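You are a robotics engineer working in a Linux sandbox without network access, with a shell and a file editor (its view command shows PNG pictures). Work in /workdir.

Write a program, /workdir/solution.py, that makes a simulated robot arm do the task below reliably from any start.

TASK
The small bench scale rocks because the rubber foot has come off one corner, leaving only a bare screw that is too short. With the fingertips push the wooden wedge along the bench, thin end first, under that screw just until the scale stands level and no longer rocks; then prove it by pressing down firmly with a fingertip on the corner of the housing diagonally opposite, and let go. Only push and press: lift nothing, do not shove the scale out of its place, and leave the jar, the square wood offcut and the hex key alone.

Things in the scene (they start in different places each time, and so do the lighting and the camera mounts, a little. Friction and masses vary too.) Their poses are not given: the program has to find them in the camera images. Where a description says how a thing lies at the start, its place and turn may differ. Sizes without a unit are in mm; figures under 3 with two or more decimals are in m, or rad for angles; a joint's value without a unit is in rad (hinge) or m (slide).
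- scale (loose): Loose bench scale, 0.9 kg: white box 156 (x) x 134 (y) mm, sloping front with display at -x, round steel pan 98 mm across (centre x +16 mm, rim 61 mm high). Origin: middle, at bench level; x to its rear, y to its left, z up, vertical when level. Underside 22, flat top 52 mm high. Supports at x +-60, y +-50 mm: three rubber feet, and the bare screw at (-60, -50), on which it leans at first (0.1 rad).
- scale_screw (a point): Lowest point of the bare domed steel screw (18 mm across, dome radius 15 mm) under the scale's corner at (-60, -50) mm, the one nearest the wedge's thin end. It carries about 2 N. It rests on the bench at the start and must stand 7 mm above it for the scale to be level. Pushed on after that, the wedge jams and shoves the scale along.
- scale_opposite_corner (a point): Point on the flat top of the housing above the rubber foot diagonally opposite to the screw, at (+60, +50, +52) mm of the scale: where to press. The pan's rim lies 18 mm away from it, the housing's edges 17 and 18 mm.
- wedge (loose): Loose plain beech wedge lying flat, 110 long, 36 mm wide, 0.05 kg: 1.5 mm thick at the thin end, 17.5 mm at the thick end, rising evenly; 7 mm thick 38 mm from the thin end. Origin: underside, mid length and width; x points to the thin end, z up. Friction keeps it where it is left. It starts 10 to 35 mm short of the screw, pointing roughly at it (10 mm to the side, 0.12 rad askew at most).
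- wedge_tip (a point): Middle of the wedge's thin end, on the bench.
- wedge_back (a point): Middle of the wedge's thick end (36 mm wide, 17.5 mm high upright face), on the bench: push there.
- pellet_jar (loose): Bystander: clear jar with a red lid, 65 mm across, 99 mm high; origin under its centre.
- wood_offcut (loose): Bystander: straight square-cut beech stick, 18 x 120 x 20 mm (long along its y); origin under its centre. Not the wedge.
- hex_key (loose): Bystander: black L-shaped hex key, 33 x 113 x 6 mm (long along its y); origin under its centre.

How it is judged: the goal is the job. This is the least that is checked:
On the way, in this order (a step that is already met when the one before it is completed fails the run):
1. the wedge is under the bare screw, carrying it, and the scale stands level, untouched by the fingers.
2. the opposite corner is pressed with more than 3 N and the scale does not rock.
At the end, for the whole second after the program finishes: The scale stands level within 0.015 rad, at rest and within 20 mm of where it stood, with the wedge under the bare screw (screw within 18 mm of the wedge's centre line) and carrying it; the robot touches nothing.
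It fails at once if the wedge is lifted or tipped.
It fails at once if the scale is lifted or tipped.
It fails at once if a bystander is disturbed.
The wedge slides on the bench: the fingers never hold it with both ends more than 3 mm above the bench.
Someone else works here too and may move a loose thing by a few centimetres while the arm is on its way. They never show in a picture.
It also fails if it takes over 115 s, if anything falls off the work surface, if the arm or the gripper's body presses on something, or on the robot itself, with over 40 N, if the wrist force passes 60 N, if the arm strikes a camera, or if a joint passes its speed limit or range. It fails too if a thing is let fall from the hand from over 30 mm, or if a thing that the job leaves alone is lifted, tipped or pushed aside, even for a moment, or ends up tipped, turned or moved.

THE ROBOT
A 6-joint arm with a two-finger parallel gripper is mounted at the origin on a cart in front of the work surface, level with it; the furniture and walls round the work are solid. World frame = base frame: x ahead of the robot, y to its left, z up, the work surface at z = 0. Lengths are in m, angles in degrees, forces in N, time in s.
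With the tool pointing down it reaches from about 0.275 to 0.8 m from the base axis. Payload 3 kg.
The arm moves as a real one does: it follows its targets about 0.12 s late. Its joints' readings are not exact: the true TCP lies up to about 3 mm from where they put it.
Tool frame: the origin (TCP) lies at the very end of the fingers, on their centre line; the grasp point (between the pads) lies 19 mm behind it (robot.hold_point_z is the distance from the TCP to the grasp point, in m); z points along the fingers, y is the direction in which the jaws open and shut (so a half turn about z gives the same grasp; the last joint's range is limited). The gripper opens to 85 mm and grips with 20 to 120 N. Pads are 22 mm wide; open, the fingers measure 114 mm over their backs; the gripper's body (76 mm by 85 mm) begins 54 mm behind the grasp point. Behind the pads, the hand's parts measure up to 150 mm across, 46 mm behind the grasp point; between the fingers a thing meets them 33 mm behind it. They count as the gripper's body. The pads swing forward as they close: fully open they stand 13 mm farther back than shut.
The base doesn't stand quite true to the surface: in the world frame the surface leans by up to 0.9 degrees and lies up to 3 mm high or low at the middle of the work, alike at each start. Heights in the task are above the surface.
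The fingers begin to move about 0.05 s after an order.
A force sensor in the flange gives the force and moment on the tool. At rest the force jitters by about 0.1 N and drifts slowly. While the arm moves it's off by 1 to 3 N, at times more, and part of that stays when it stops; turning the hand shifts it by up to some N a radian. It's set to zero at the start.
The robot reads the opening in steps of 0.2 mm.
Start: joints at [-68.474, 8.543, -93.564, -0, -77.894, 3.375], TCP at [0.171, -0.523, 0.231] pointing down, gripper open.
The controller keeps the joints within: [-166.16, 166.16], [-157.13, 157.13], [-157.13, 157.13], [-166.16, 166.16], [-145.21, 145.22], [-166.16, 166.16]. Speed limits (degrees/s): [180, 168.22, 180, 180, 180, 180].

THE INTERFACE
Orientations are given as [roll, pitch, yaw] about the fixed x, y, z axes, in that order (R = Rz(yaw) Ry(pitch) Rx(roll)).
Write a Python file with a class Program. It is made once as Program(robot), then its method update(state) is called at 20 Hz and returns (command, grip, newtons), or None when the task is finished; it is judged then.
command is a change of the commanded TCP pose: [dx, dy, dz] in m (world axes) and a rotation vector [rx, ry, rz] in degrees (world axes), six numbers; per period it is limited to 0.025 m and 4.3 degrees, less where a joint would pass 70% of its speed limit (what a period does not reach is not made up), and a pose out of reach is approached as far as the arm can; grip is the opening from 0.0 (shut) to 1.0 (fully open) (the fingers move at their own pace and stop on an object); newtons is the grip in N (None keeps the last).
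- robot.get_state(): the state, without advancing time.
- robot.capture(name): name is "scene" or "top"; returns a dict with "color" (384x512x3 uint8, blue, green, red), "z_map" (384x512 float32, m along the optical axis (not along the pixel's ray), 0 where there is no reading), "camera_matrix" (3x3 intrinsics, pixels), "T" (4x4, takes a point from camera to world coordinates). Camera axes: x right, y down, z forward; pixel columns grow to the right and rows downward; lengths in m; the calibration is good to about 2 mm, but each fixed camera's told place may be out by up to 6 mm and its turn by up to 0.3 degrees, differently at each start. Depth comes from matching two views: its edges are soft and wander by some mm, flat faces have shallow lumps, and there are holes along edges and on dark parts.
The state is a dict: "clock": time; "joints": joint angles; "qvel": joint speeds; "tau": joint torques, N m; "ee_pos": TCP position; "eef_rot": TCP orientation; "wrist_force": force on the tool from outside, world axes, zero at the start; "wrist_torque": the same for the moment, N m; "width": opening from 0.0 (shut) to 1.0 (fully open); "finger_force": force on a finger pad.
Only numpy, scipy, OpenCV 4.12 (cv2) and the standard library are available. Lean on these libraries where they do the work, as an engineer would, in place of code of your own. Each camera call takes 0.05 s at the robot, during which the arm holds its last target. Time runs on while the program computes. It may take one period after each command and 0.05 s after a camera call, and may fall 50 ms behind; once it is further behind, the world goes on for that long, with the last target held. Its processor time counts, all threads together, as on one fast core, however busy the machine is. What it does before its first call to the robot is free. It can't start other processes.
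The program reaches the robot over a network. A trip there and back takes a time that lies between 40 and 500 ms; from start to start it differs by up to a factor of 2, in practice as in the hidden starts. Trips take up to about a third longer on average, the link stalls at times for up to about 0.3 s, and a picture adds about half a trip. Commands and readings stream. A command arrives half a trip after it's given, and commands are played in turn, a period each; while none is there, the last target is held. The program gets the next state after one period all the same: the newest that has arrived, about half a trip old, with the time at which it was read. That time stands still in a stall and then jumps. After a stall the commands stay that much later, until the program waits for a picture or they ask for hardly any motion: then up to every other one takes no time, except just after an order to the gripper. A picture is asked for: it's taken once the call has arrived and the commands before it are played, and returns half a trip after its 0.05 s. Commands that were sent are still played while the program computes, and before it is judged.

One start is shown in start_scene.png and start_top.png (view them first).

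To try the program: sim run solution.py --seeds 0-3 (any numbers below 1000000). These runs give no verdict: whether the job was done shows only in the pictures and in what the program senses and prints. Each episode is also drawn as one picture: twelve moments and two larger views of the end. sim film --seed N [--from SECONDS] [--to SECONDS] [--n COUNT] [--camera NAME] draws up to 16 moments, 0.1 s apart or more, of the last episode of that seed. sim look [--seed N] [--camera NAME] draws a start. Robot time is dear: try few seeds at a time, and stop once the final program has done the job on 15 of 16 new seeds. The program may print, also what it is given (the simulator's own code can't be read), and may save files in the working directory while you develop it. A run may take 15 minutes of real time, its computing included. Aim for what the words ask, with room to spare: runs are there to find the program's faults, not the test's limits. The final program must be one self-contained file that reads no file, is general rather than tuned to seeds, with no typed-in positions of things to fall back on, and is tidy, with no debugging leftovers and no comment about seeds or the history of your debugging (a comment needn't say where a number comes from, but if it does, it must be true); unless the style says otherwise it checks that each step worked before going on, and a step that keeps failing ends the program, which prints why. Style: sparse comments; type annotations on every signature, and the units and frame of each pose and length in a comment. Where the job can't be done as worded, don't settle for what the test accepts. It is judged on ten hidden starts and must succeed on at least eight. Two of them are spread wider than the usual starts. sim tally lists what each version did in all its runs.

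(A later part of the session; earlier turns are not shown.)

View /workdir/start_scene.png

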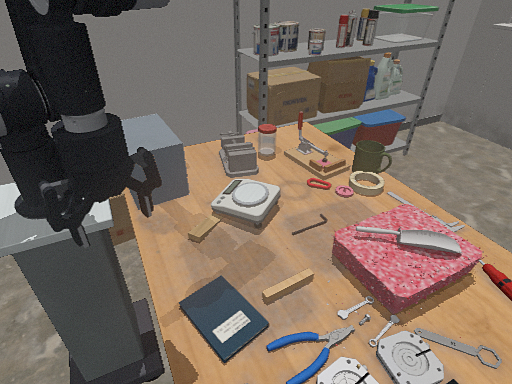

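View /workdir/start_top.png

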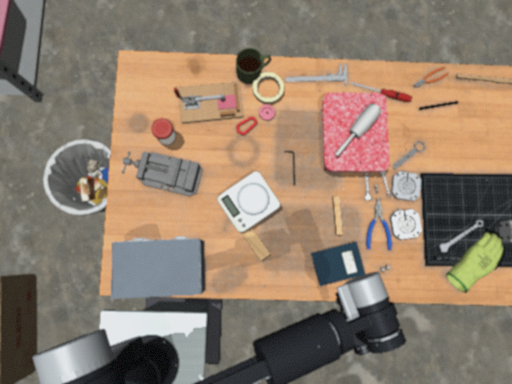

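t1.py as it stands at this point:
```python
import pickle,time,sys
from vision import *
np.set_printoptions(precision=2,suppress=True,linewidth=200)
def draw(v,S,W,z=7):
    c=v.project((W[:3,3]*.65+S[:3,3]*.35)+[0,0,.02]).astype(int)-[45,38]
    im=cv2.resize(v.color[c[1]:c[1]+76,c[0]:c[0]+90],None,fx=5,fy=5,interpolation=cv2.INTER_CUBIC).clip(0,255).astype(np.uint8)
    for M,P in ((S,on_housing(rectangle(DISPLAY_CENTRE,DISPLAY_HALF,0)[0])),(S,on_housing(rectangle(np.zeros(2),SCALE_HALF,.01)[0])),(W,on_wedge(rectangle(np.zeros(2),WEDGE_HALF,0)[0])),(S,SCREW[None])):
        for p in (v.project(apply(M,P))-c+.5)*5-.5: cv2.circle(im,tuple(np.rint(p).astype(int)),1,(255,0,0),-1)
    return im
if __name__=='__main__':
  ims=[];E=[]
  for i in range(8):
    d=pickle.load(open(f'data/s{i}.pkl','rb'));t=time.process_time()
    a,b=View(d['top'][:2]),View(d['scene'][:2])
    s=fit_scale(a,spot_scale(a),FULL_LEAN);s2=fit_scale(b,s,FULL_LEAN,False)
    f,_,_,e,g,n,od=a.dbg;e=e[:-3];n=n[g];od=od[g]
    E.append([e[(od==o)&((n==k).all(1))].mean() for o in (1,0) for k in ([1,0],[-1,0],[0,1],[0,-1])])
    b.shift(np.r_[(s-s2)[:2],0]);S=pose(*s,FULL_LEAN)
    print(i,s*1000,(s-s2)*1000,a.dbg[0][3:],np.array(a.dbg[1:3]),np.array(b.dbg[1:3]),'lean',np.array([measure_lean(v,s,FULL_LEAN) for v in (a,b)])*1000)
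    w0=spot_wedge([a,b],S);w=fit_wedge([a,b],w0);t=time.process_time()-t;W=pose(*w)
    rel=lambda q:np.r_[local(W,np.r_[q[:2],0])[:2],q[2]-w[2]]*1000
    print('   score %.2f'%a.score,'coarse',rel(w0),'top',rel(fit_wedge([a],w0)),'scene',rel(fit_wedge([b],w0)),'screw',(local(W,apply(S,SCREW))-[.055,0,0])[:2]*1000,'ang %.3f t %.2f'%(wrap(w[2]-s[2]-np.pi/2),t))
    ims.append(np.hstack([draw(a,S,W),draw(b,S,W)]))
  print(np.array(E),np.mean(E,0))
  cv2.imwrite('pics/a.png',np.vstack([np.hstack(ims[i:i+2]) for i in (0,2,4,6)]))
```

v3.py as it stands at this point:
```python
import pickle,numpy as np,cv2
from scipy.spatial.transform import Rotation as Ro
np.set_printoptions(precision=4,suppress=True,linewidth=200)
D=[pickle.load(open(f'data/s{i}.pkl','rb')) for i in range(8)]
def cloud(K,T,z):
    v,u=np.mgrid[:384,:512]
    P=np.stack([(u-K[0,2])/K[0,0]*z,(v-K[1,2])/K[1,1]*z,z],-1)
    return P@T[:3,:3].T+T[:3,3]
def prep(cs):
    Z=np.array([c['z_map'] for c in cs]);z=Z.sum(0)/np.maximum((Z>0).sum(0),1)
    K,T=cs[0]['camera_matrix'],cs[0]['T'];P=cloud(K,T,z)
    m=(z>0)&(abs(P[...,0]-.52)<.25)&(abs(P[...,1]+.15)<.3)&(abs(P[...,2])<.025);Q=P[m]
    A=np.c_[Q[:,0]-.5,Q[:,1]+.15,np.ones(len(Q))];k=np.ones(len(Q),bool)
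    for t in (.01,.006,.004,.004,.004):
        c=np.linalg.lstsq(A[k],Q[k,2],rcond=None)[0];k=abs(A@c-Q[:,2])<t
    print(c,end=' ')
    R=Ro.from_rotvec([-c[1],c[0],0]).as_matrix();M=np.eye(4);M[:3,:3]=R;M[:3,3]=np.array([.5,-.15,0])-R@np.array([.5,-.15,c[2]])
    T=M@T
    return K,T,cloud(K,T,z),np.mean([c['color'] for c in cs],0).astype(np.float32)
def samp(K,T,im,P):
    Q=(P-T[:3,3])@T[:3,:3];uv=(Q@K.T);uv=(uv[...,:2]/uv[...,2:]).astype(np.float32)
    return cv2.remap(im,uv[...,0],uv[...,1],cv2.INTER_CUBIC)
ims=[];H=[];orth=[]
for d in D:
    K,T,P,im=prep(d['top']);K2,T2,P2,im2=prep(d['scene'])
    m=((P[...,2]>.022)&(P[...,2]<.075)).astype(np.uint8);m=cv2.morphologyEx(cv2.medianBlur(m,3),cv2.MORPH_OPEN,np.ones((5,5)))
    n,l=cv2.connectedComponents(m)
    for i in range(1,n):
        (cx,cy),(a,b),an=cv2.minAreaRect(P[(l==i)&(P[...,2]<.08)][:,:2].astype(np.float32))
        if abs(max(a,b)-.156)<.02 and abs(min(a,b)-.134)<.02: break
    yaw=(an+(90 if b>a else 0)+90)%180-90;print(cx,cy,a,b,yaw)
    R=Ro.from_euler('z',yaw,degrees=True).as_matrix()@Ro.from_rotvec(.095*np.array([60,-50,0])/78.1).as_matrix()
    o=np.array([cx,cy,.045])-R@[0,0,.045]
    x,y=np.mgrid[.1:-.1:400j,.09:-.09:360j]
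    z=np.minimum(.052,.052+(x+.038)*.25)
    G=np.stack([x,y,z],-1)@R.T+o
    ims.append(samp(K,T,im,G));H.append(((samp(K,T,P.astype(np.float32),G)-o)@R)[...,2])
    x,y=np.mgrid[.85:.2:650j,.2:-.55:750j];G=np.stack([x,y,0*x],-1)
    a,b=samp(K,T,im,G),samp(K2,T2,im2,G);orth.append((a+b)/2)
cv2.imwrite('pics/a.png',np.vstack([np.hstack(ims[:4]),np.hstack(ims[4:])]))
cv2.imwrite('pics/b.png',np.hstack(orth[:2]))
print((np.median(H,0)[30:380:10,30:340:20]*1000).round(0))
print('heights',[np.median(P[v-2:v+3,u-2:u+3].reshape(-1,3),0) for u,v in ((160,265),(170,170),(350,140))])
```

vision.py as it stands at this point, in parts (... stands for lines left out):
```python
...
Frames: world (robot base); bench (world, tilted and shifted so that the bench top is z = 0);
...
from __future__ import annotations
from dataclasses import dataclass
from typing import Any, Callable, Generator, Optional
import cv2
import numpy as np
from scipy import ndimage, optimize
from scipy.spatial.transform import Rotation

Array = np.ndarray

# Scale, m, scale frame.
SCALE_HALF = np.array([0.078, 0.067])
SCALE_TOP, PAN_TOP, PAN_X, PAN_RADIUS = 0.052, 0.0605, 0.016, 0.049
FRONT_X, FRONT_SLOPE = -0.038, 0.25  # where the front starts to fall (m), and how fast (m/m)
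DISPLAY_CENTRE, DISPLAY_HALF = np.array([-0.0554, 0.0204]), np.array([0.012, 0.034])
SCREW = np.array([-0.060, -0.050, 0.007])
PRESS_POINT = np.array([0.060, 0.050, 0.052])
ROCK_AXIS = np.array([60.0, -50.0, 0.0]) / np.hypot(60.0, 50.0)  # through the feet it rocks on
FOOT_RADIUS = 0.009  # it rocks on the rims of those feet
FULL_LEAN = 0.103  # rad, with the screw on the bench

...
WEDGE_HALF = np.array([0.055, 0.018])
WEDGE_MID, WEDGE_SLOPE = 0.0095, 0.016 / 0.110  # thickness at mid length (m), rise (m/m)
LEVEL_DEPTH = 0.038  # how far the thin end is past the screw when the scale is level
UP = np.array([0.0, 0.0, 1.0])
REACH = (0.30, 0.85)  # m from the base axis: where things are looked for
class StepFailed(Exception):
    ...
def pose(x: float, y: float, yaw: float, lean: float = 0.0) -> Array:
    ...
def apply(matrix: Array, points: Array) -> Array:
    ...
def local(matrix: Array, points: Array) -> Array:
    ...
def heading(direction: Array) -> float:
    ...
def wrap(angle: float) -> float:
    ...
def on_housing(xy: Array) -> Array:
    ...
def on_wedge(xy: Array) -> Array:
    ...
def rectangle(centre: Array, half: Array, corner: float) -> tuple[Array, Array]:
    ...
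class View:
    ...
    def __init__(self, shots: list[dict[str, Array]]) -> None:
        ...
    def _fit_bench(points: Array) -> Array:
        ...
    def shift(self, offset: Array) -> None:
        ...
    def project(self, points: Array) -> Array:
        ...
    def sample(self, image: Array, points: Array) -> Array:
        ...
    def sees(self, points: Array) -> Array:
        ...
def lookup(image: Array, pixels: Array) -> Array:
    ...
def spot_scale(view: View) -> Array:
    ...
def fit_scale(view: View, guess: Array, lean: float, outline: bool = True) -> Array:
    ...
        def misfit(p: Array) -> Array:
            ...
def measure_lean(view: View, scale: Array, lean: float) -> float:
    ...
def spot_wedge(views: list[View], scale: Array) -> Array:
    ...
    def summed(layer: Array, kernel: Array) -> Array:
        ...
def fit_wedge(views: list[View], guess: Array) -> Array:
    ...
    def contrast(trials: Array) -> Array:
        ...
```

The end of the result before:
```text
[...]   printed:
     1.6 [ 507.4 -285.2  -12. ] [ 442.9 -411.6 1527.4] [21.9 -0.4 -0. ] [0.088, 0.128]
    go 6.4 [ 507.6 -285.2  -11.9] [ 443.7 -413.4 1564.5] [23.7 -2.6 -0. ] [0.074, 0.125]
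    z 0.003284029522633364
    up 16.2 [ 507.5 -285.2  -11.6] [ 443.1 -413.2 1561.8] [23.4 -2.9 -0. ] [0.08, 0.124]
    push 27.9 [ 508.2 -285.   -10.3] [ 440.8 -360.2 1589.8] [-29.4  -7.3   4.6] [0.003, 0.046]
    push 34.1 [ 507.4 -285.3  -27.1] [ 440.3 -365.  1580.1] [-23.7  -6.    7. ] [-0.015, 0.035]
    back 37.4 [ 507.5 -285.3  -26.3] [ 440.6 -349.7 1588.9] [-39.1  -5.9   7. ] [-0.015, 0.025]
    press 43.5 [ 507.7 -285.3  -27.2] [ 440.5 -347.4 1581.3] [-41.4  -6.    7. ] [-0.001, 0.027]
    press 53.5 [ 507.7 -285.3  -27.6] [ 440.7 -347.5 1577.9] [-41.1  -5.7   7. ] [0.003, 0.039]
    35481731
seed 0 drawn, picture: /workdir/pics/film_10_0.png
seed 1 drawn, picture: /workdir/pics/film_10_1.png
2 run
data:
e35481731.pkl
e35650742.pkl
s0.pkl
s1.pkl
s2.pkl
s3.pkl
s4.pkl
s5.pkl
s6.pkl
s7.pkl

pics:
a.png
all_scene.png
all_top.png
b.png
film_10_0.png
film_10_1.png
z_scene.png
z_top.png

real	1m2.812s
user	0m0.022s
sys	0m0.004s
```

```bash
cd /workdir; mv data/e35650742.pkl data/e0.pkl; mv data/e35481731.pkl data/e1.pkl; sed -i 's/\[-0.0554, 0.0204\]/[-0.0534, 0.0196]/' vision.py; python3 t1.py | grep -e score -e ']]'
cat > plot.py <<'E'
import numpy as np,cv2
def plot(x,ys,title='',w=800,h=330):
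    im=np.full((h,w,3),255,np.uint8);ys=np.atleast_2d(ys);x0,x1,y0,y1=x.min(),x.max()+1e-9,ys.min(),ys.max()+1e-9
    X=lambda v:45+(v-x0)/(x1-x0)*(w-55);Y=lambda v:h-22-(v-y0)/(y1-y0)*(h-40)
    def ticks(a,b):
        s=10**np.floor(np.log10((b-a)/8));s*=[k for k in(1,2,5,10) if (b-a)/s/k<14][0];return np.arange(np.ceil(a/s)*s,b,s)
    for t in ticks(x0,x1): cv2.line(im,(int(X(t)),0),(int(X(t)),h-20),(220,)*3);cv2.putText(im,'%g'%round(t,4),(int(X(t))-10,h-5),0,.4,(0,0,0))
    for t in ticks(y0,y1): cv2.line(im,(45,int(Y(t))),(w,int(Y(t))),(220,)*3);cv2.putText(im,'%g'%round(t,4),(2,int(Y(t))+4),0,.4,(0,0,0))
    for y,c in zip(ys,[(0,0,220),(0,160,0),(220,0,0),(0,0,0)]): cv2.polylines(im,[np.c_[X(x),Y(y)].astype(np.int32)],False,c,1,cv2.LINE_AA)
    cv2.putText(im,title,(55,14),0,.5,(0,0,0));return im
E
cat > t2.py <<'E'
import pickle
from vision import *
from plot import plot
cols=[];pics=[]
for i in (0,1):
    log,caps,(M,gap)=pickle.load(open(f'data/e{i}.pkl','rb'))
    tag=np.array([l[0] for l in log]);C=local(M,np.array([l[1] for l in log]))*1000;g=lambda k:np.array([l[2][k] for l in log])
    P=local(M,g('ee_pos'))*1000;F=g('wrist_force')@M[:3,:3];t=g('clock')
    m=tag=='push';k=tag=='press';u=(tag=='touch')|(tag=='up')
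    print(g('width')[-1])
    cols.append(np.vstack([plot(t,F.T.clip(-8,8),'F(t)'),plot(P[m,0]+64.5-gap*1000,F[m].T,'push F vs depth'),plot(t[m|u],(P-C)[m|u].T.clip(-4,4),'pos-cmd'),plot(P[k&(P[:,2]<62),2],F[k&(P[:,2]<62)].T,'press')]))
    for n in('top','scene'):
        r=[]
        for j in (1,2,4,5,7):
            v=View(caps[j][n]);c=v.project(local(v.bench,caps[j]['st']['ee_pos'])).astype(int)
            r.append(cv2.resize(caps[j][n][0]['color'][c[1]-45:c[1]+45,c[0]-45:c[0]+45],None,fx=4,fy=4,interpolation=cv2.INTER_CUBIC))
        pics.append(np.hstack(r))
cv2.imwrite('pics/a.png',np.hstack(cols));cv2.imwrite('pics/b.png',np.vstack(pics))
E
python3 t2.py
```

View /workdir/pics/a.png

View /workdir/pics/b.png

View /workdir/pics/film_10_0.png

```text
   score 0.91 coarse [ 0.59 -0.84 -3.  ] top [ 0.93 -0.51 15.  ] scene [-1.4  0.1 -6. ] screw [9.82 5.09] ang 0.058 t 1.05
   score 0.94 coarse [-1.66  1.8  24.  ] top [-3.09 -0.4   5.  ] scene [-0.4   0.09 -5.  ] screw [21.43  0.31] ang -0.021 t 1.05
   score 0.93 coarse [-2.74  0.26  0.  ] top [ -2.07  -0.87 -12.  ] scene [ 0.27  0.12 -3.  ] screw [12.36  9.94] ang -0.102 t 1.03
   score 0.90 coarse [-1.79  0.68 27.  ] top [-0.7  -0.82  1.  ] scene [ 0.12  0.09 -2.  ] screw [21.58 -1.72] ang -0.077 t 1.05
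   score 0.87 coarse [ -1.77  -1.63 -45.  ] top [ -1.75   0.25 -16.  ] scene [ 1.1  -0.33  3.  ] screw [22.5   8.56] ang -0.057 t 1.05
   score 0.93 coarse [ 0.04 -2.39 11.  ] top [-2.06  0.93 -8.  ] scene [ 0.13 -0.06  3.  ] screw [8.7  4.49] ang -0.113 t 1.04
   score 0.93 coarse [-1.58  0.17 48.  ] top [-2.91 -0.42  0.  ] scene [ 0.33 -0.05  0.  ] screw [14.39 14.71] ang -0.045 t 1.02
   score 0.93 coarse [ 0.02  2.04 83.  ] top [-2.13 -0.32 -8.  ] scene [ 0.14 -0.04 -2.  ] screw [ 9.41 -8.79] ang 0.077 t 1.01
 [ 0.02 -0.05 -0.    0.08 -0.05 -0.01  0.03  0.02]] [-0.04  0.    0.04  0.06 -0.03 -0.06  0.03  0.03]
0.19049180327868853
0.19049180327868853
```

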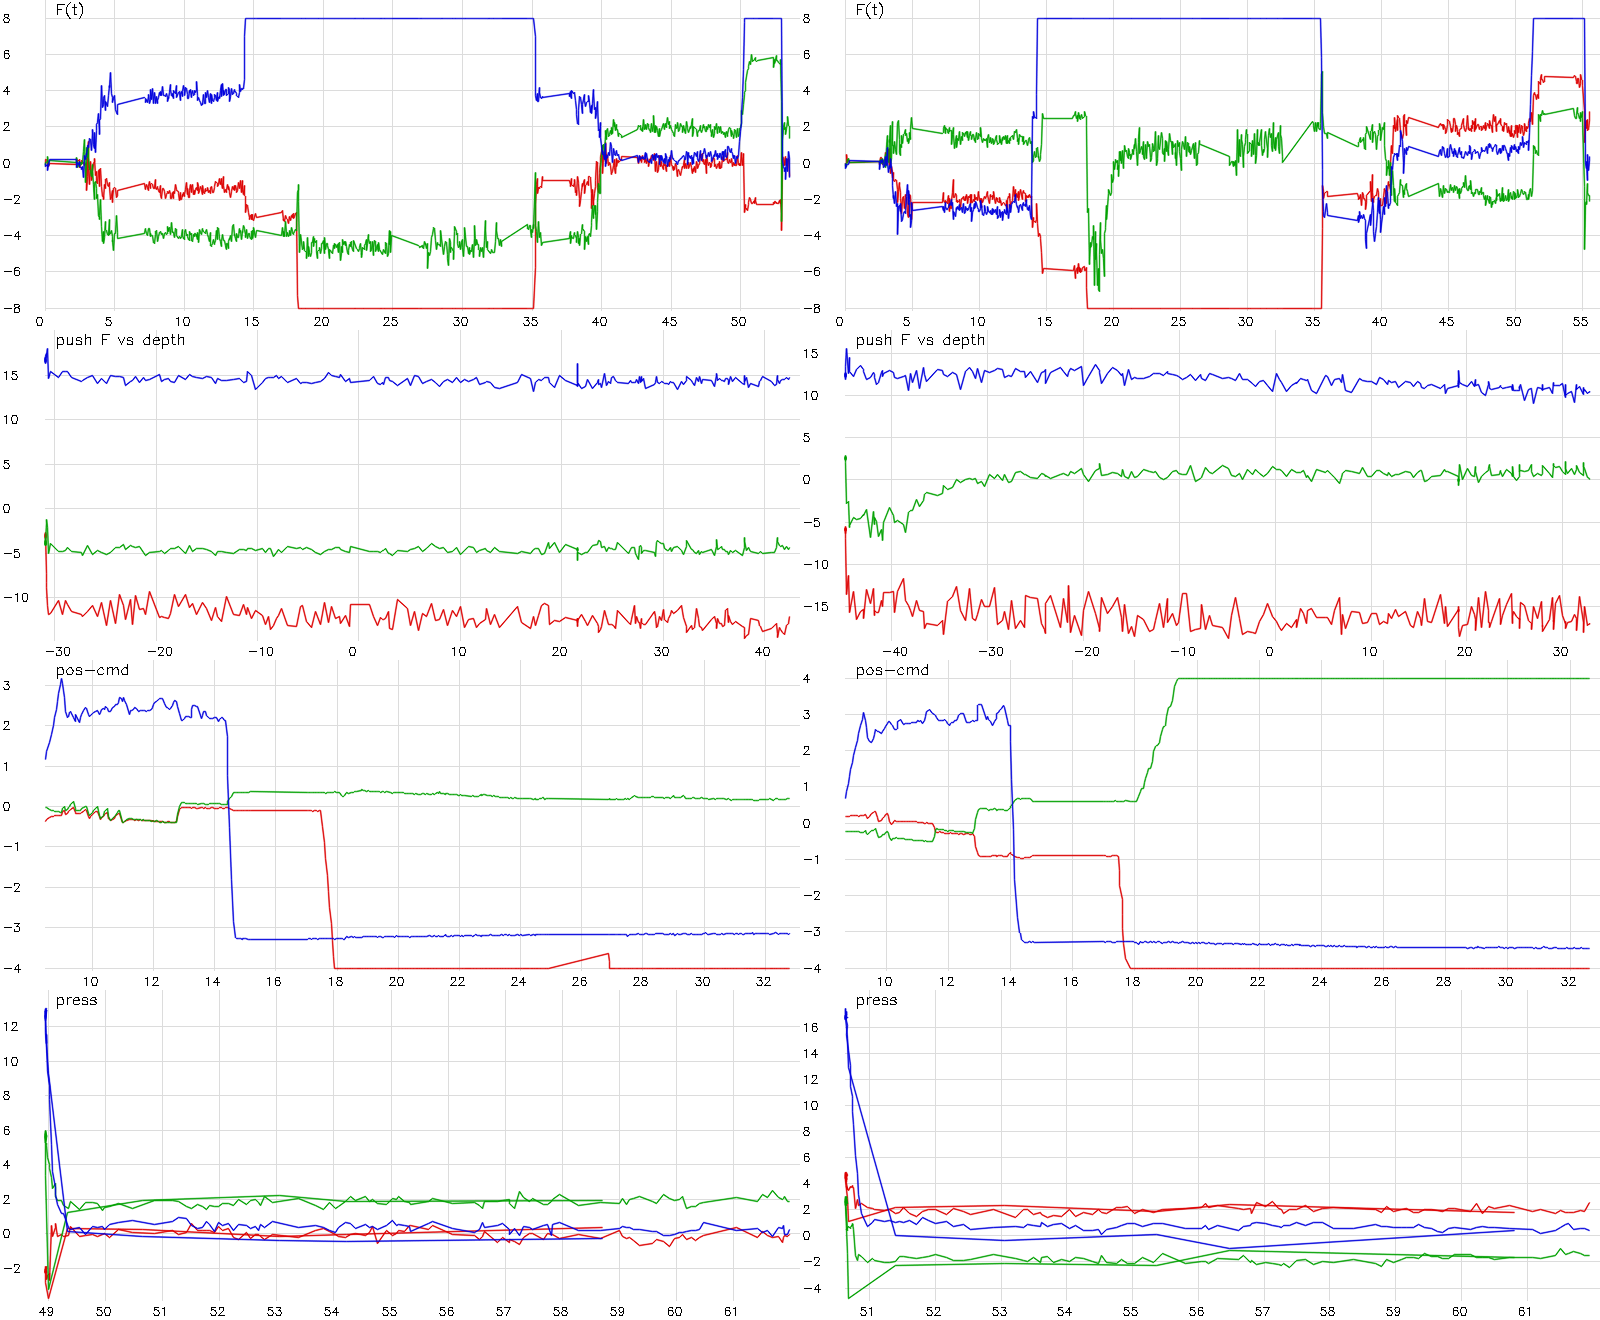

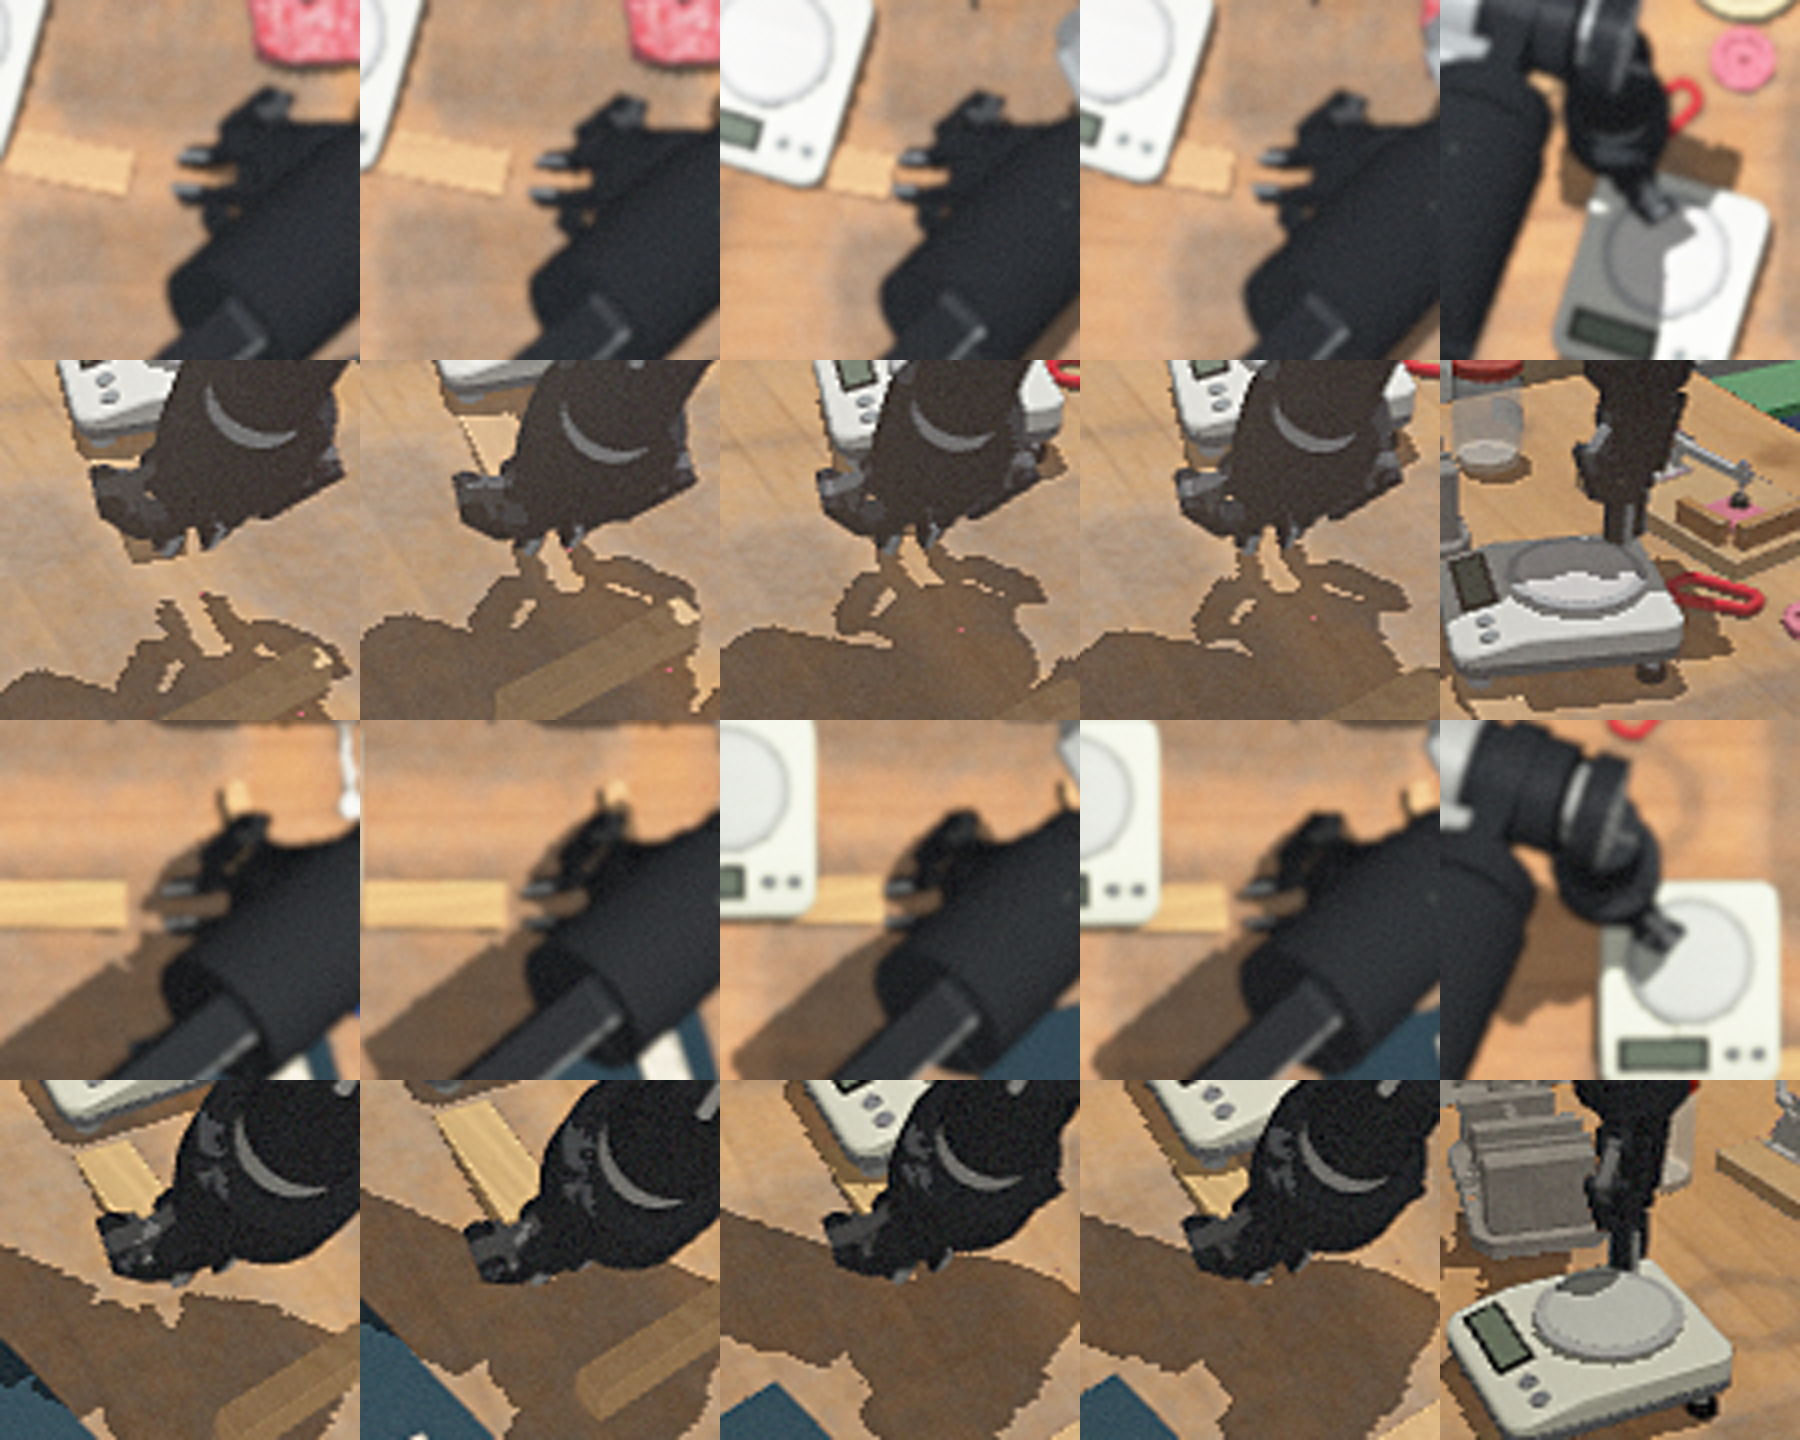

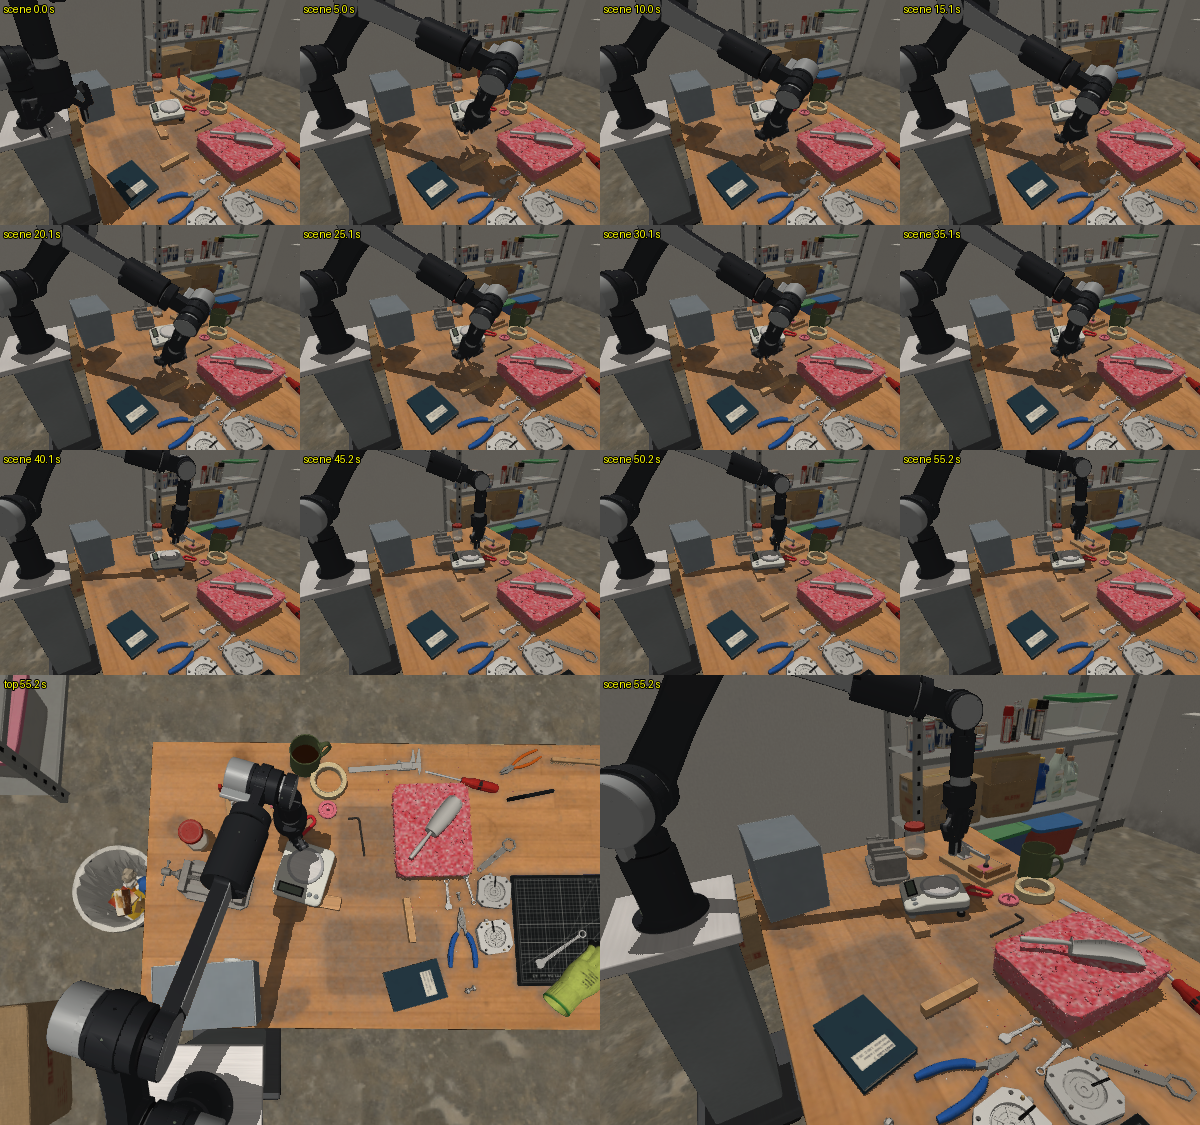

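```bash
cd /workdir; cat > t3.py <<'E'
import pickle
from vision import *
np.set_printoptions(precision=2,suppress=True,linewidth=200)
for i in (0,1):
    log,caps,(M,gap)=pickle.load(open(f'data/e{i}.pkl','rb'))
    tag=np.array([l[0] for l in log]);C=local(M,np.array([l[1] for l in log]))*1000;g=lambda k:np.array([l[2][k] for l in log])
    P=local(M,g('ee_pos'))*1000;F=g('wrist_force')@M[:3,:3];t=g('clock')
    f=lambda n:np.flatnonzero(tag==n)[0]
    for j in [*range(f('touch')-24,f('touch')+20,4),*range(f('up')-6,f('up')+22,1+i),*range(f('push'),f('back'),25),*range(f('back'),f('back')+28,2),*range(len(t)-50,len(t),3)]:
        print(tag[j],'%.2f'%t[j],C[j],P[j],F[j],g('eef_rot')[j])
    print(g('joints')[f('push')])
E
python3 t3.py
```

```text
go 7.30 [-88.61   0.14  28.97] [-93.56   0.36  39.56] [-1.16 -3.89  3.51] [ 179.95   30.03 -102.47]
go 7.51 [-85.   0.  22.] [-93.56   0.36  39.56] [-1.04 -3.6   3.31] [ 179.95   30.03 -102.47]
go 7.67 [-85.   0.  22.] [-93.54   0.43  37.7 ] [-1.15 -3.98  3.49] [ 179.99   29.95 -102.56]
go 7.91 [-85.   0.  22.] [-88.09   1.92  23.81] [-0.93 -3.97  3.4 ] [ 179.84   29.71 -103.06]
go 8.11 [-85.   0.  22.] [-85.84   0.46  22.87] [-1.38 -4.35  3.45] [ 179.97   29.84 -103.11]
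go 8.31 [-85.   0.  22.] [-85.48   0.1   22.93] [-1.72 -3.76  3.93] [-180.     29.89 -103.14]
touch 8.45 [-85.    0.   21.8] [-85.36  -0.01  22.97] [-1.39 -3.91  4.2 ] [-179.99   29.9  -103.15]
touch 8.72 [-85.     0.01  21.  ] [-85.26  -0.1   23.01] [-1.74 -3.96  3.84] [-179.98   29.92 -103.16]
touch 8.90 [-85.01   0.02  20.2 ] [-85.23  -0.11  22.99] [-1.7  -3.62  3.56] [-179.98   29.92 -103.16]
touch 9.08 [-85.01   0.03  19.4 ] [-85.11   0.02  22.1 ] [-1.95 -3.28  3.73] [ 179.98   29.95 -103.2 ]
touch 9.25 [-85.01   0.04  18.6 ] [-85.11   0.03  20.94] [-1.57 -3.81  4.02] [ 179.95   29.95 -103.24]
touch 14.12 [-85.09   0.29  -0.6 ] [-85.13   0.35   1.51] [-1.6  -4.22  4.1 ] [ 179.97   29.96 -103.19]
touch 14.17 [-85.09   0.29  -0.8 ] [-85.12   0.35   1.35] [-0.97 -3.75  4.1 ] [ 179.97   29.96 -103.19]
touch 14.22 [-85.09   0.29  -1.  ] [-85.12   0.35   1.2 ] [-1.45 -3.81  4.04] [ 179.97   29.96 -103.19]
touch 14.27 [-85.09   0.29  -1.2 ] [-85.14   0.34   1.  ] [-1.75 -3.45  4.09] [ 179.97   29.96 -103.19]
touch 14.32 [-85.09   0.3   -1.4 ] [-85.14   0.34   0.73] [-1.22 -3.62  4.63] [ 179.97   29.96 -103.19]
touch 14.37 [-85.09   0.3   -1.6 ] [-85.12   0.36   0.54] [-1.77 -3.67  6.99] [ 179.97   29.97 -103.19]
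up 14.42 [-85.08   0.28  -1.22] [-85.11   0.33   0.52] [-1.82 -3.93  8.67] [ 179.98   29.97 -103.18]
up 14.43 [-85.07   0.22  -0.27] [-85.1    0.33   0.49] [-2.74 -4.1   8.24] [ 179.98   29.97 -103.18]
up 14.48 [-85.05   0.15   0.97] [-85.1    0.34   0.44] [-2.28 -3.66 10.07] [ 179.98   29.97 -103.17]
up 14.53 [-85.02   0.08   2.2 ] [-85.1    0.34   0.39] [-2.37 -4.18 11.99] [ 179.99   29.97 -103.17]
up 14.62 [-85.01   0.02   3.16] [-85.1    0.36   0.31] [-2.72 -3.86 13.96] [ 179.99   29.97 -103.16]
up 14.67 [-85.    -0.     3.54] [-85.11   0.34   0.3 ] [-3.02 -3.89 15.27] [ 179.99   29.97 -103.16]
up 14.72 [-85.    -0.     3.54] [-85.09   0.35   0.27] [-3.12 -4.   16.58] [ 179.99   29.97 -103.15]
up 14.77 [-85.    -0.     3.54] [-85.1    0.34   0.26] [-2.89 -4.14 16.75] [ 179.99   29.97 -103.15]
up 14.81 [-85.    -0.     3.54] [-85.1    0.34   0.26] [-2.83 -4.19 16.77] [ 179.99   29.97 -103.15]
up 14.86 [-85.    -0.     3.54] [-85.11   0.34   0.27] [-3.13 -3.8  16.8 ] [ 179.99   29.97 -103.15]
up 14.91 [-85.    -0.     3.54] [-85.1    0.34   0.25] [-2.85 -3.71 16.74] [ 179.99   29.97 -103.15]
up 14.92 [-85.    -0.     3.54] [-85.11   0.34   0.25] [-3.13 -4.14 16.69] [ 179.99   29.97 -103.15]
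up 14.97 [-85.    -0.     3.54] [-85.09   0.34   0.26] [-3.17 -3.84 16.95] [ 179.99   29.97 -103.15]
up 15.02 [-85.    -0.     3.54] [-85.09   0.34   0.26] [-3.16 -3.54 16.79] [ 179.99   29.97 -103.15]
up 15.11 [-85.    -0.     3.54] [-85.09   0.36   0.25] [-2.81 -4.13 16.3 ] [ 179.99   29.98 -103.15]
up 15.17 [-85.    -0.     3.54] [-85.09   0.36   0.25] [-3.01 -3.7  16.88] [ 179.99   29.97 -103.15]
push 17.02 [-85.    -0.     3.54] [-85.1    0.35   0.25] [-2.72 -4.01 16.65] [ 179.99   29.97 -103.15]
push 17.07 [-85.    -0.     3.54] [-85.1    0.33   0.27] [-2.6  -3.54 16.52] [ 180.     29.97 -103.15]
push 17.12 [-85.    -0.     3.54] [-85.1    0.36   0.26] [-3.16 -4.04 16.69] [ 179.99   29.98 -103.15]
push 17.16 [-85.    -0.     3.54] [-85.1    0.36   0.25] [-3.1  -3.76 16.89] [ 179.99   29.97 -103.15]
push 17.20 [-85.    -0.     3.54] [-85.12   0.35   0.27] [-3.25 -4.08 16.97] [ 179.99   29.97 -103.15]
push 17.25 [-85.    -0.     3.54] [-85.1    0.35   0.26] [-2.88 -3.25 16.73] [ 179.99   29.97 -103.15]
push 17.02 [-85.    -0.     3.54] [-85.1    0.35   0.25] [-2.72 -4.01 16.65] [ 179.99   29.97 -103.15]
push 18.25 [-78.57  -0.     3.54] [-84.88   0.28   0.24] [-10.86  -2.11  18.05] [ 179.99   29.96 -103.12]
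push 19.48 [-68.53  -0.     3.54] [-75.77   0.37   0.29] [-11.29  -4.25  14.23] [ 179.98   29.88 -103.15]
push 20.78 [-58.49  -0.     3.54] [-65.56   0.32   0.33] [-10.78  -4.52  14.18] [ 179.98   29.88 -103.15]
push 22.01 [-48.45  -0.     3.54] [-56.13   0.28   0.33] [-12.03  -4.34  14.77] [ 180.     29.85 -103.16]
push 23.27 [-38.41  -0.     3.54] [-46.61   0.24   0.33] [-12.49  -4.19  14.23] [ 179.99   29.85 -103.16]
push 24.50 [-29.17  -0.     3.54] [-36.81   0.18   0.35] [-13.06  -4.4   14.19] [ 179.99   29.85 -103.15]
push 27.68 [-25.74  -0.     3.54] [-31.79   0.24   0.37] [-12.62  -4.9   13.7 ] [ 179.99   29.81 -103.16]
push 28.94 [-20.7   -0.     3.54] [-26.76   0.23   0.38] [-12.09  -5.26  14.52] [ 179.98   29.83 -103.14]
push 30.15 [-15.65  -0.     3.54] [-21.92   0.17   0.38] [-13.89  -3.55  14.8 ] [ 179.99   29.85 -103.14]
push 31.35 [-10.61  -0.     3.54] [-17.34   0.18   0.39] [-13.02  -4.89  14.33] [ 180.     29.8  -103.11]
push 32.65 [-6.97 -0.    3.54] [-12.24   0.18   0.39] [-14.14  -4.57  14.55] [ 180.     29.81 -103.14]
back 34.66 [-7.31 -0.    3.54] [-10.77   0.16   0.38] [-13.81  -3.38  15.3 ] [-180.     29.82 -103.13]
back 34.75 [-9.68 -0.    3.54] [-10.76   0.16   0.38] [-13.57  -3.66  15.1 ] [-180.     29.82 -103.13]
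back 34.88 [-13.57  -0.     3.54] [-10.76   0.16   0.37] [-13.32  -3.47  15.72] [-180.     29.82 -103.13]
back 34.92 [-18.13  -0.     3.54] [-10.77   0.16   0.39] [-13.62  -4.09  15.29] [-179.99   29.81 -103.13]
back 35.02 [-22.46  -0.     3.54] [-10.77   0.16   0.39] [-13.5   -3.83  15.27] [-179.99   29.82 -103.13]
back 35.12 [-25.7   -0.     3.54] [-10.76   0.16   0.37] [-13.81  -3.61  14.93] [-180.     29.82 -103.13]
back 35.27 [-26.97  -0.     3.54] [-10.81  -0.47   0.85] [-2.27 -3.46  3.75] [-179.96   29.83 -103.07]
back 35.37 [-26.97  -0.     3.54] [-12.05  -1.45   1.87] [-0.87 -4.38  3.86] [-179.98   29.97 -102.9 ]
back 35.48 [-26.97  -0.     3.54] [-17.04  -2.17   3.03] [-1.35 -3.24  3.4 ] [-179.88   30.06 -102.92]
back 35.55 [-26.97  -0.     3.54] [-20.62  -2.14   3.47] [-1.35 -4.07  3.88] [-179.83   30.11 -103.02]
back 35.67 [-26.97  -0.     3.54] [-24.84  -1.3    3.71] [-1.35 -4.53  3.54] [-179.88   30.09 -103.16]
back 35.76 [-26.97  -0.     3.54] [-26.17  -0.65   3.73] [-0.96 -4.36  3.64] [-179.94   30.03 -103.19]
back 37.72 [-26.96  -0.04   6.34] [-27.17  -0.07   3.95] [-0.96 -4.11  3.67] [ 179.99   29.95 -103.18]
back 37.75 [-26.93  -0.13  13.99] [-27.16  -0.07   3.94] [-1.28 -4.47  3.7 ] [ 179.99   29.95 -103.18]
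press 50.05 [ 161.17 -120.83   47.15] [ 159.98 -120.99   49.12] [0.58 2.18 2.25] [179.96  -0.11 -59.6 ]
press 50.16 [ 161.17 -120.82   46.79] [ 159.98 -120.99   49.05] [0.51 3.24 5.15] [179.96  -0.11 -59.6 ]
press 50.29 [ 161.17 -120.82   46.79] [ 160.05 -121.03   49.02] [-2.72  3.87  8.09] [179.98  -0.1  -59.61]
press 50.50 [ 161.17 -120.82   46.79] [ 160.04 -121.04   48.97] [-2.64  5.09 11.53] [179.98  -0.1  -59.61]
press 50.62 [ 161.17 -120.82   46.79] [ 160.05 -121.06   48.97] [-1.89  5.62 12.91] [179.98  -0.1  -59.61]
press 50.73 [ 161.17 -120.82   46.79] [ 160.04 -121.06   48.96] [-2.22  6.01 12.87] [179.98  -0.1  -59.61]
press 50.95 [ 161.17 -120.82   46.79] [ 160.05 -121.06   48.96] [-2.05  5.72 12.88] [179.98  -0.1  -59.61]
press 51.08 [ 161.17 -120.82   46.79] [ 160.05 -121.05   48.95] [-2.09  5.68 12.62] [179.98  -0.1  -59.61]
press 52.33 [ 161.17 -120.83   47.07] [ 160.04 -121.06   48.95] [-2.27  5.81 12.5 ] [179.98  -0.1  -59.61]
press 52.45 [ 161.19 -120.88   50.94] [ 160.06 -121.06   48.96] [-2.12  5.5  12.96] [179.98  -0.1  -59.61]
press 52.57 [ 161.22 -120.97   58.41] [ 160.06 -121.06   48.96] [-2.19  5.66 12.47] [179.98  -0.1  -59.61]
press 52.76 [ 161.26 -121.1    68.29] [ 160.05 -121.05   48.95] [-2.04  5.49 12.65] [179.98  -0.1  -59.61]
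press 52.91 [ 161.3  -121.24   79.36] [ 160.05 -121.     48.95] [-2.8   3.4  11.66] [179.97  -0.09 -59.61]
press 53.07 [ 161.34 -121.38   90.44] [ 160.33 -117.99   50.66] [ 0.23  1.95 -0.17] [179.63   0.28 -59.61]
press 53.18 [ 161.38 -121.5   100.32] [ 160.75 -116.84   58.71] [ 0.38  1.95 -0.27] [179.56   0.44 -59.64]
press 53.37 [ 161.41 -121.6   107.79] [ 160.72 -120.5    78.49] [ 0.13  2.31 -0.47] [179.94   0.06 -59.64]
press 53.48 [ 161.42 -121.65  111.66] [ 160.74 -121.17   88.53] [-0.68  2.03  0.24] [-179.99   -0.01  -59.64]
[-49.88  54.64 -58.83  23.66 -85.94  47.48]
go 7.47 [-87.54   1.38  27.78] [-92.79   4.61  40.04] [-2.18  1.63 -2.2 ] [179.93  30.01 -92.52]
go 7.67 [-85.   0.  22.] [-92.8    4.62  40.05] [-2.11  1.75 -2.51] [179.93  30.01 -92.52]
go 7.86 [-85.   0.  22.] [-92.23   2.92  38.44] [-2.51  1.77 -2.27] [-179.84   29.75  -91.85]
go 8.07 [-85.   0.  22.] [-86.12  -0.09  25.68] [-0.93  1.95 -3.11] [-179.94   29.86  -90.55]
go 8.29 [-85.   0.  22.] [-84.8   -0.21  22.48] [-1.78  1.51 -2.45] [179.98  29.96 -90.34]
go 8.47 [-85.   0.  22.] [-84.81  -0.22  22.47] [-2.13  1.26 -2.56] [179.98  29.96 -90.34]
touch 8.68 [-85.    0.   21.8] [-84.82  -0.22  22.47] [-1.96  1.44 -2.43] [179.98  29.96 -90.33]
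touch 8.87 [-85.01   0.01  21.  ] [-84.81  -0.23  22.47] [-1.96  1.63 -2.3 ] [179.98  29.96 -90.33]
touch 9.07 [-85.01   0.02  20.2 ] [-84.81  -0.22  22.47] [-1.72  1.72 -2.57] [179.98  29.96 -90.33]
touch 9.28 [-85.01   0.03  19.4 ] [-84.81  -0.22  22.44] [-1.91  1.49 -2.36] [179.98  29.96 -90.34]
touch 9.46 [-85.02   0.04  18.6 ] [-84.83  -0.22  20.85] [-2.16  1.27 -3.22] [179.98  29.96 -90.33]
touch 13.71 [-85.11   0.26   1.6 ] [-86.01   0.63   4.77] [-1.91  1.28 -2.6 ] [179.99  29.89 -90.38]
touch 13.81 [-85.11   0.27   1.2 ] [-86.02   0.62   4.4 ] [-1.9   1.08 -2.91] [179.98  29.89 -90.39]
touch 13.94 [-85.11   0.27   0.8 ] [-85.99   0.65   3.5 ] [-2.1   1.13 -2.24] [179.97  29.89 -90.41]
up 13.98 [-85.11   0.26   1.02] [-85.93   0.7    3.28] [-3.53  0.01  2.56] [179.97  29.9  -90.42]
up 14.08 [-85.06   0.14   3.44] [-85.96   0.69   3.26] [-3.17  0.29  2.84] [179.99  29.89 -90.38]
up 14.22 [-85.01   0.02   5.86] [-85.95   0.69   3.26] [-3.31  0.3   2.49] [179.99  29.89 -90.38]
up 14.31 [-85.     0.     6.28] [-85.99   0.65   3.24] [-2.22  0.79  3.75] [180.    29.89 -90.38]
up 14.41 [-85.     0.     6.28] [-85.98   0.68   3.02] [-4.04  0.33 12.53] [179.99  29.9  -90.39]
up 14.51 [-85.     0.     6.28] [-85.94   0.68   2.98] [-3.9   0.11 12.82] [-179.99   29.9   -90.35]
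up 14.62 [-85.     0.     6.28] [-85.96   0.68   3.  ] [-4.16  0.44 12.68] [-179.99   29.9   -90.35]
up 14.72 [-85.     0.     6.28] [-85.91   0.59   3.02] [-6.07  2.71 12.48] [-179.97   29.91  -90.35]
push 16.98 [-85.     0.     6.28] [-85.91   0.61   3.01] [-5.95  2.44 12.08] [-179.97   29.91  -90.35]
push 17.10 [-85.     0.     6.28] [-85.92   0.6    3.01] [-5.66  2.64 12.45] [-179.97   29.91  -90.35]
push 17.22 [-85.     0.     6.28] [-85.91   0.61   3.01] [-6.03  2.73 12.52] [-179.97   29.91  -90.35]
push 16.98 [-85.     0.     6.28] [-85.91   0.61   3.01] [-5.95  2.44 12.08] [-179.97   29.91  -90.35]
push 18.27 [-78.59  -0.     6.28] [-85.41   0.95   2.99] [-15.68  -5.42  12.84] [-179.95   29.86  -90.39]
push 19.43 [-68.57  -0.     6.28] [-78.86   4.07   2.98] [-16.13  -3.58  11.53] [-179.93   29.92  -90.64]
push 20.75 [-58.55  -0.     6.28] [-68.9    5.13   2.97] [-17.67  -0.28  12.3 ] [179.95  29.91 -90.73]
push 22.00 [-48.53  -0.     6.28] [-59.14   5.19   2.95] [-13.89   0.52  11.41] [179.94  29.89 -90.76]
push 23.15 [-38.51  -0.     6.28] [-49.86   5.13   2.92] [-17.99   1.76  12.43] [179.93  29.9  -90.75]
push 24.52 [-28.49  -0.     6.28] [-38.87   5.02   2.89] [-16.54   0.92  11.47] [179.93  29.9  -90.74]
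push 25.72 [-18.48  -0.     6.28] [-29.23   4.92   2.86] [-15.81   0.93  11.78] [179.92  29.91 -90.75]
push 29.03 [-14.25  -0.     6.28] [-21.96   4.87   2.86] [-15.25   0.03  11.73] [179.91  29.87 -90.76]
push 30.35 [-9.19 -0.    6.28] [-17.37   4.88   2.84] [-16.04   0.35  10.84] [179.91  29.87 -90.74]
push 31.60 [-4.13 -0.    6.28] [-12.03   4.81   2.82] [-16.79   1.53  11.49] [179.89  29.91 -90.74]
back 34.89 [-1.84 -0.    6.28] [-7.49  4.77  2.83] [-18.24   2.3   10.64] [179.91  29.87 -90.76]
back 34.97 [-4.21 -0.    6.28] [-7.5   4.8   2.81] [-18.33   2.06  10.61] [179.91  29.87 -90.76]
back 35.10 [-8.1  -0.    6.28] [-7.5   4.79  2.83] [-18.11   2.23  10.66] [179.91  29.87 -90.76]
back 35.23 [-12.66  -0.     6.28] [-7.5   4.8   2.82] [-18.21   2.24  10.51] [179.91  29.86 -90.76]
back 35.33 [-16.99  -0.     6.28] [-7.51  4.79  2.82] [-18.19   2.21  10.55] [179.91  29.86 -90.76]
back 35.41 [-20.23  -0.     6.28] [-7.49  4.79  2.82] [-18.31   1.82  10.68] [179.91  29.87 -90.76]
back 35.49 [-21.5   -0.     6.28] [-7.49  4.78  2.82] [-18.31   2.19  10.47] [179.91  29.86 -90.76]
back 35.59 [-21.5   -0.     6.28] [-7.61  4.41  3.14] [-3.62  5.03 -0.33] [179.91  29.9  -90.72]
back 35.64 [-21.5   -0.     6.28] [-7.86  4.11  3.25] [-1.27  2.8  -1.39] [179.86  30.   -90.69]
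back 35.73 [-21.5   -0.     6.28] [-10.04   2.2    3.77] [-1.98  2.02 -2.9 ] [179.9   30.05 -90.57]
back 35.92 [-21.5   -0.     6.28] [-16.71  -2.27   5.7 ] [-1.57  1.64 -2.25] [-179.88   30.06  -90.24]
back 36.02 [-21.5   -0.     6.28] [-19.07  -2.14   6.01] [-1.82  1.7  -2.87] [-179.84   30.08  -90.27]
back 38.27 [-21.49  -0.04   9.09] [-21.67   0.     6.61] [-1.9   0.89 -2.91] [179.98  29.96 -90.37]
back 38.35 [-21.45  -0.13  16.74] [-21.67   0.     6.6 ] [-1.89  1.18 -3.04] [179.98  29.96 -90.37]
press 50.98 [ 177.33 -123.85   49.02] [ 177.07 -124.07   51.05] [ 2.09 -1.75  1.05] [-179.99   -0.07  -43.5 ]
press 51.11 [ 177.32 -123.85   48.66] [ 177.06 -124.08   50.83] [ 2.31 -1.4   3.22] [-180.     -0.07  -43.5 ]
press 51.33 [ 177.32 -123.84   48.54] [ 177.03 -124.12   50.75] [3.75 0.46 8.55] [-179.99   -0.08  -43.5 ]
press 51.44 [ 177.32 -123.84   48.54] [ 177.03 -124.12   50.74] [ 3.79  0.88 10.72] [-180.     -0.07  -43.5 ]
press 51.58 [ 177.32 -123.84   48.54] [ 177.01 -124.11   50.69] [ 3.49  0.69 14.23] [180.    -0.07 -43.5 ]
press 51.77 [ 177.32 -123.84   48.54] [ 177.02 -124.15   50.63] [ 4.49  2.68 16.83] [-180.     -0.07  -43.5 ]
press 51.89 [ 177.32 -123.84   48.54] [ 177.02 -124.14   50.63] [ 4.69  2.66 16.94] [-180.     -0.07  -43.5 ]
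press 52.02 [ 177.32 -123.84   48.54] [ 177.02 -124.15   50.63] [ 4.61  2.88 16.95] [-180.     -0.08  -43.5 ]
press 52.22 [ 177.32 -123.84   48.54] [ 177.01 -124.15   50.64] [ 4.75  2.66 16.73] [-180.     -0.08  -43.5 ]
press 54.48 [ 177.34 -123.88   51.07] [ 177.02 -124.16   50.64] [ 4.76  2.48 16.83] [-180.     -0.08  -43.5 ]
press 54.62 [ 177.37 -123.96   57.76] [ 176.99 -124.15   50.65] [ 4.37  3.07 17.22] [-180.     -0.08  -43.5 ]
press 54.78 [ 177.42 -124.09   67.3 ] [ 177.01 -124.16   50.65] [ 4.18  2.46 17.12] [-180.     -0.08  -43.5 ]
press 54.90 [ 177.48 -124.23   78.38] [ 177.01 -124.16   50.65] [ 4.86  2.79 16.84] [-180.     -0.08  -43.5 ]
press 55.03 [ 177.54 -124.37   89.67] [ 177.01 -124.15   50.63] [ 4.27  2.49 16.84] [-180.     -0.08  -43.5 ]
press 55.26 [ 177.6  -124.51   99.87] [ 177.43 -122.99   51.39] [ 2.17 -2.26  0.03] [179.93   0.11 -43.5 ]
press 55.37 [ 177.64 -124.61  107.66] [ 178.63 -119.69   56.47] [ 2.4  -1.15 -0.96] [179.72   0.57 -43.51]
press 55.52 [ 177.66 -124.66  111.72] [ 177.97 -122.04   72.58] [ 2.32 -1.82  0.16] [179.87   0.22 -43.51]
[-53.98  59.72 -50.96  17.27 -93.98  33.79]
```

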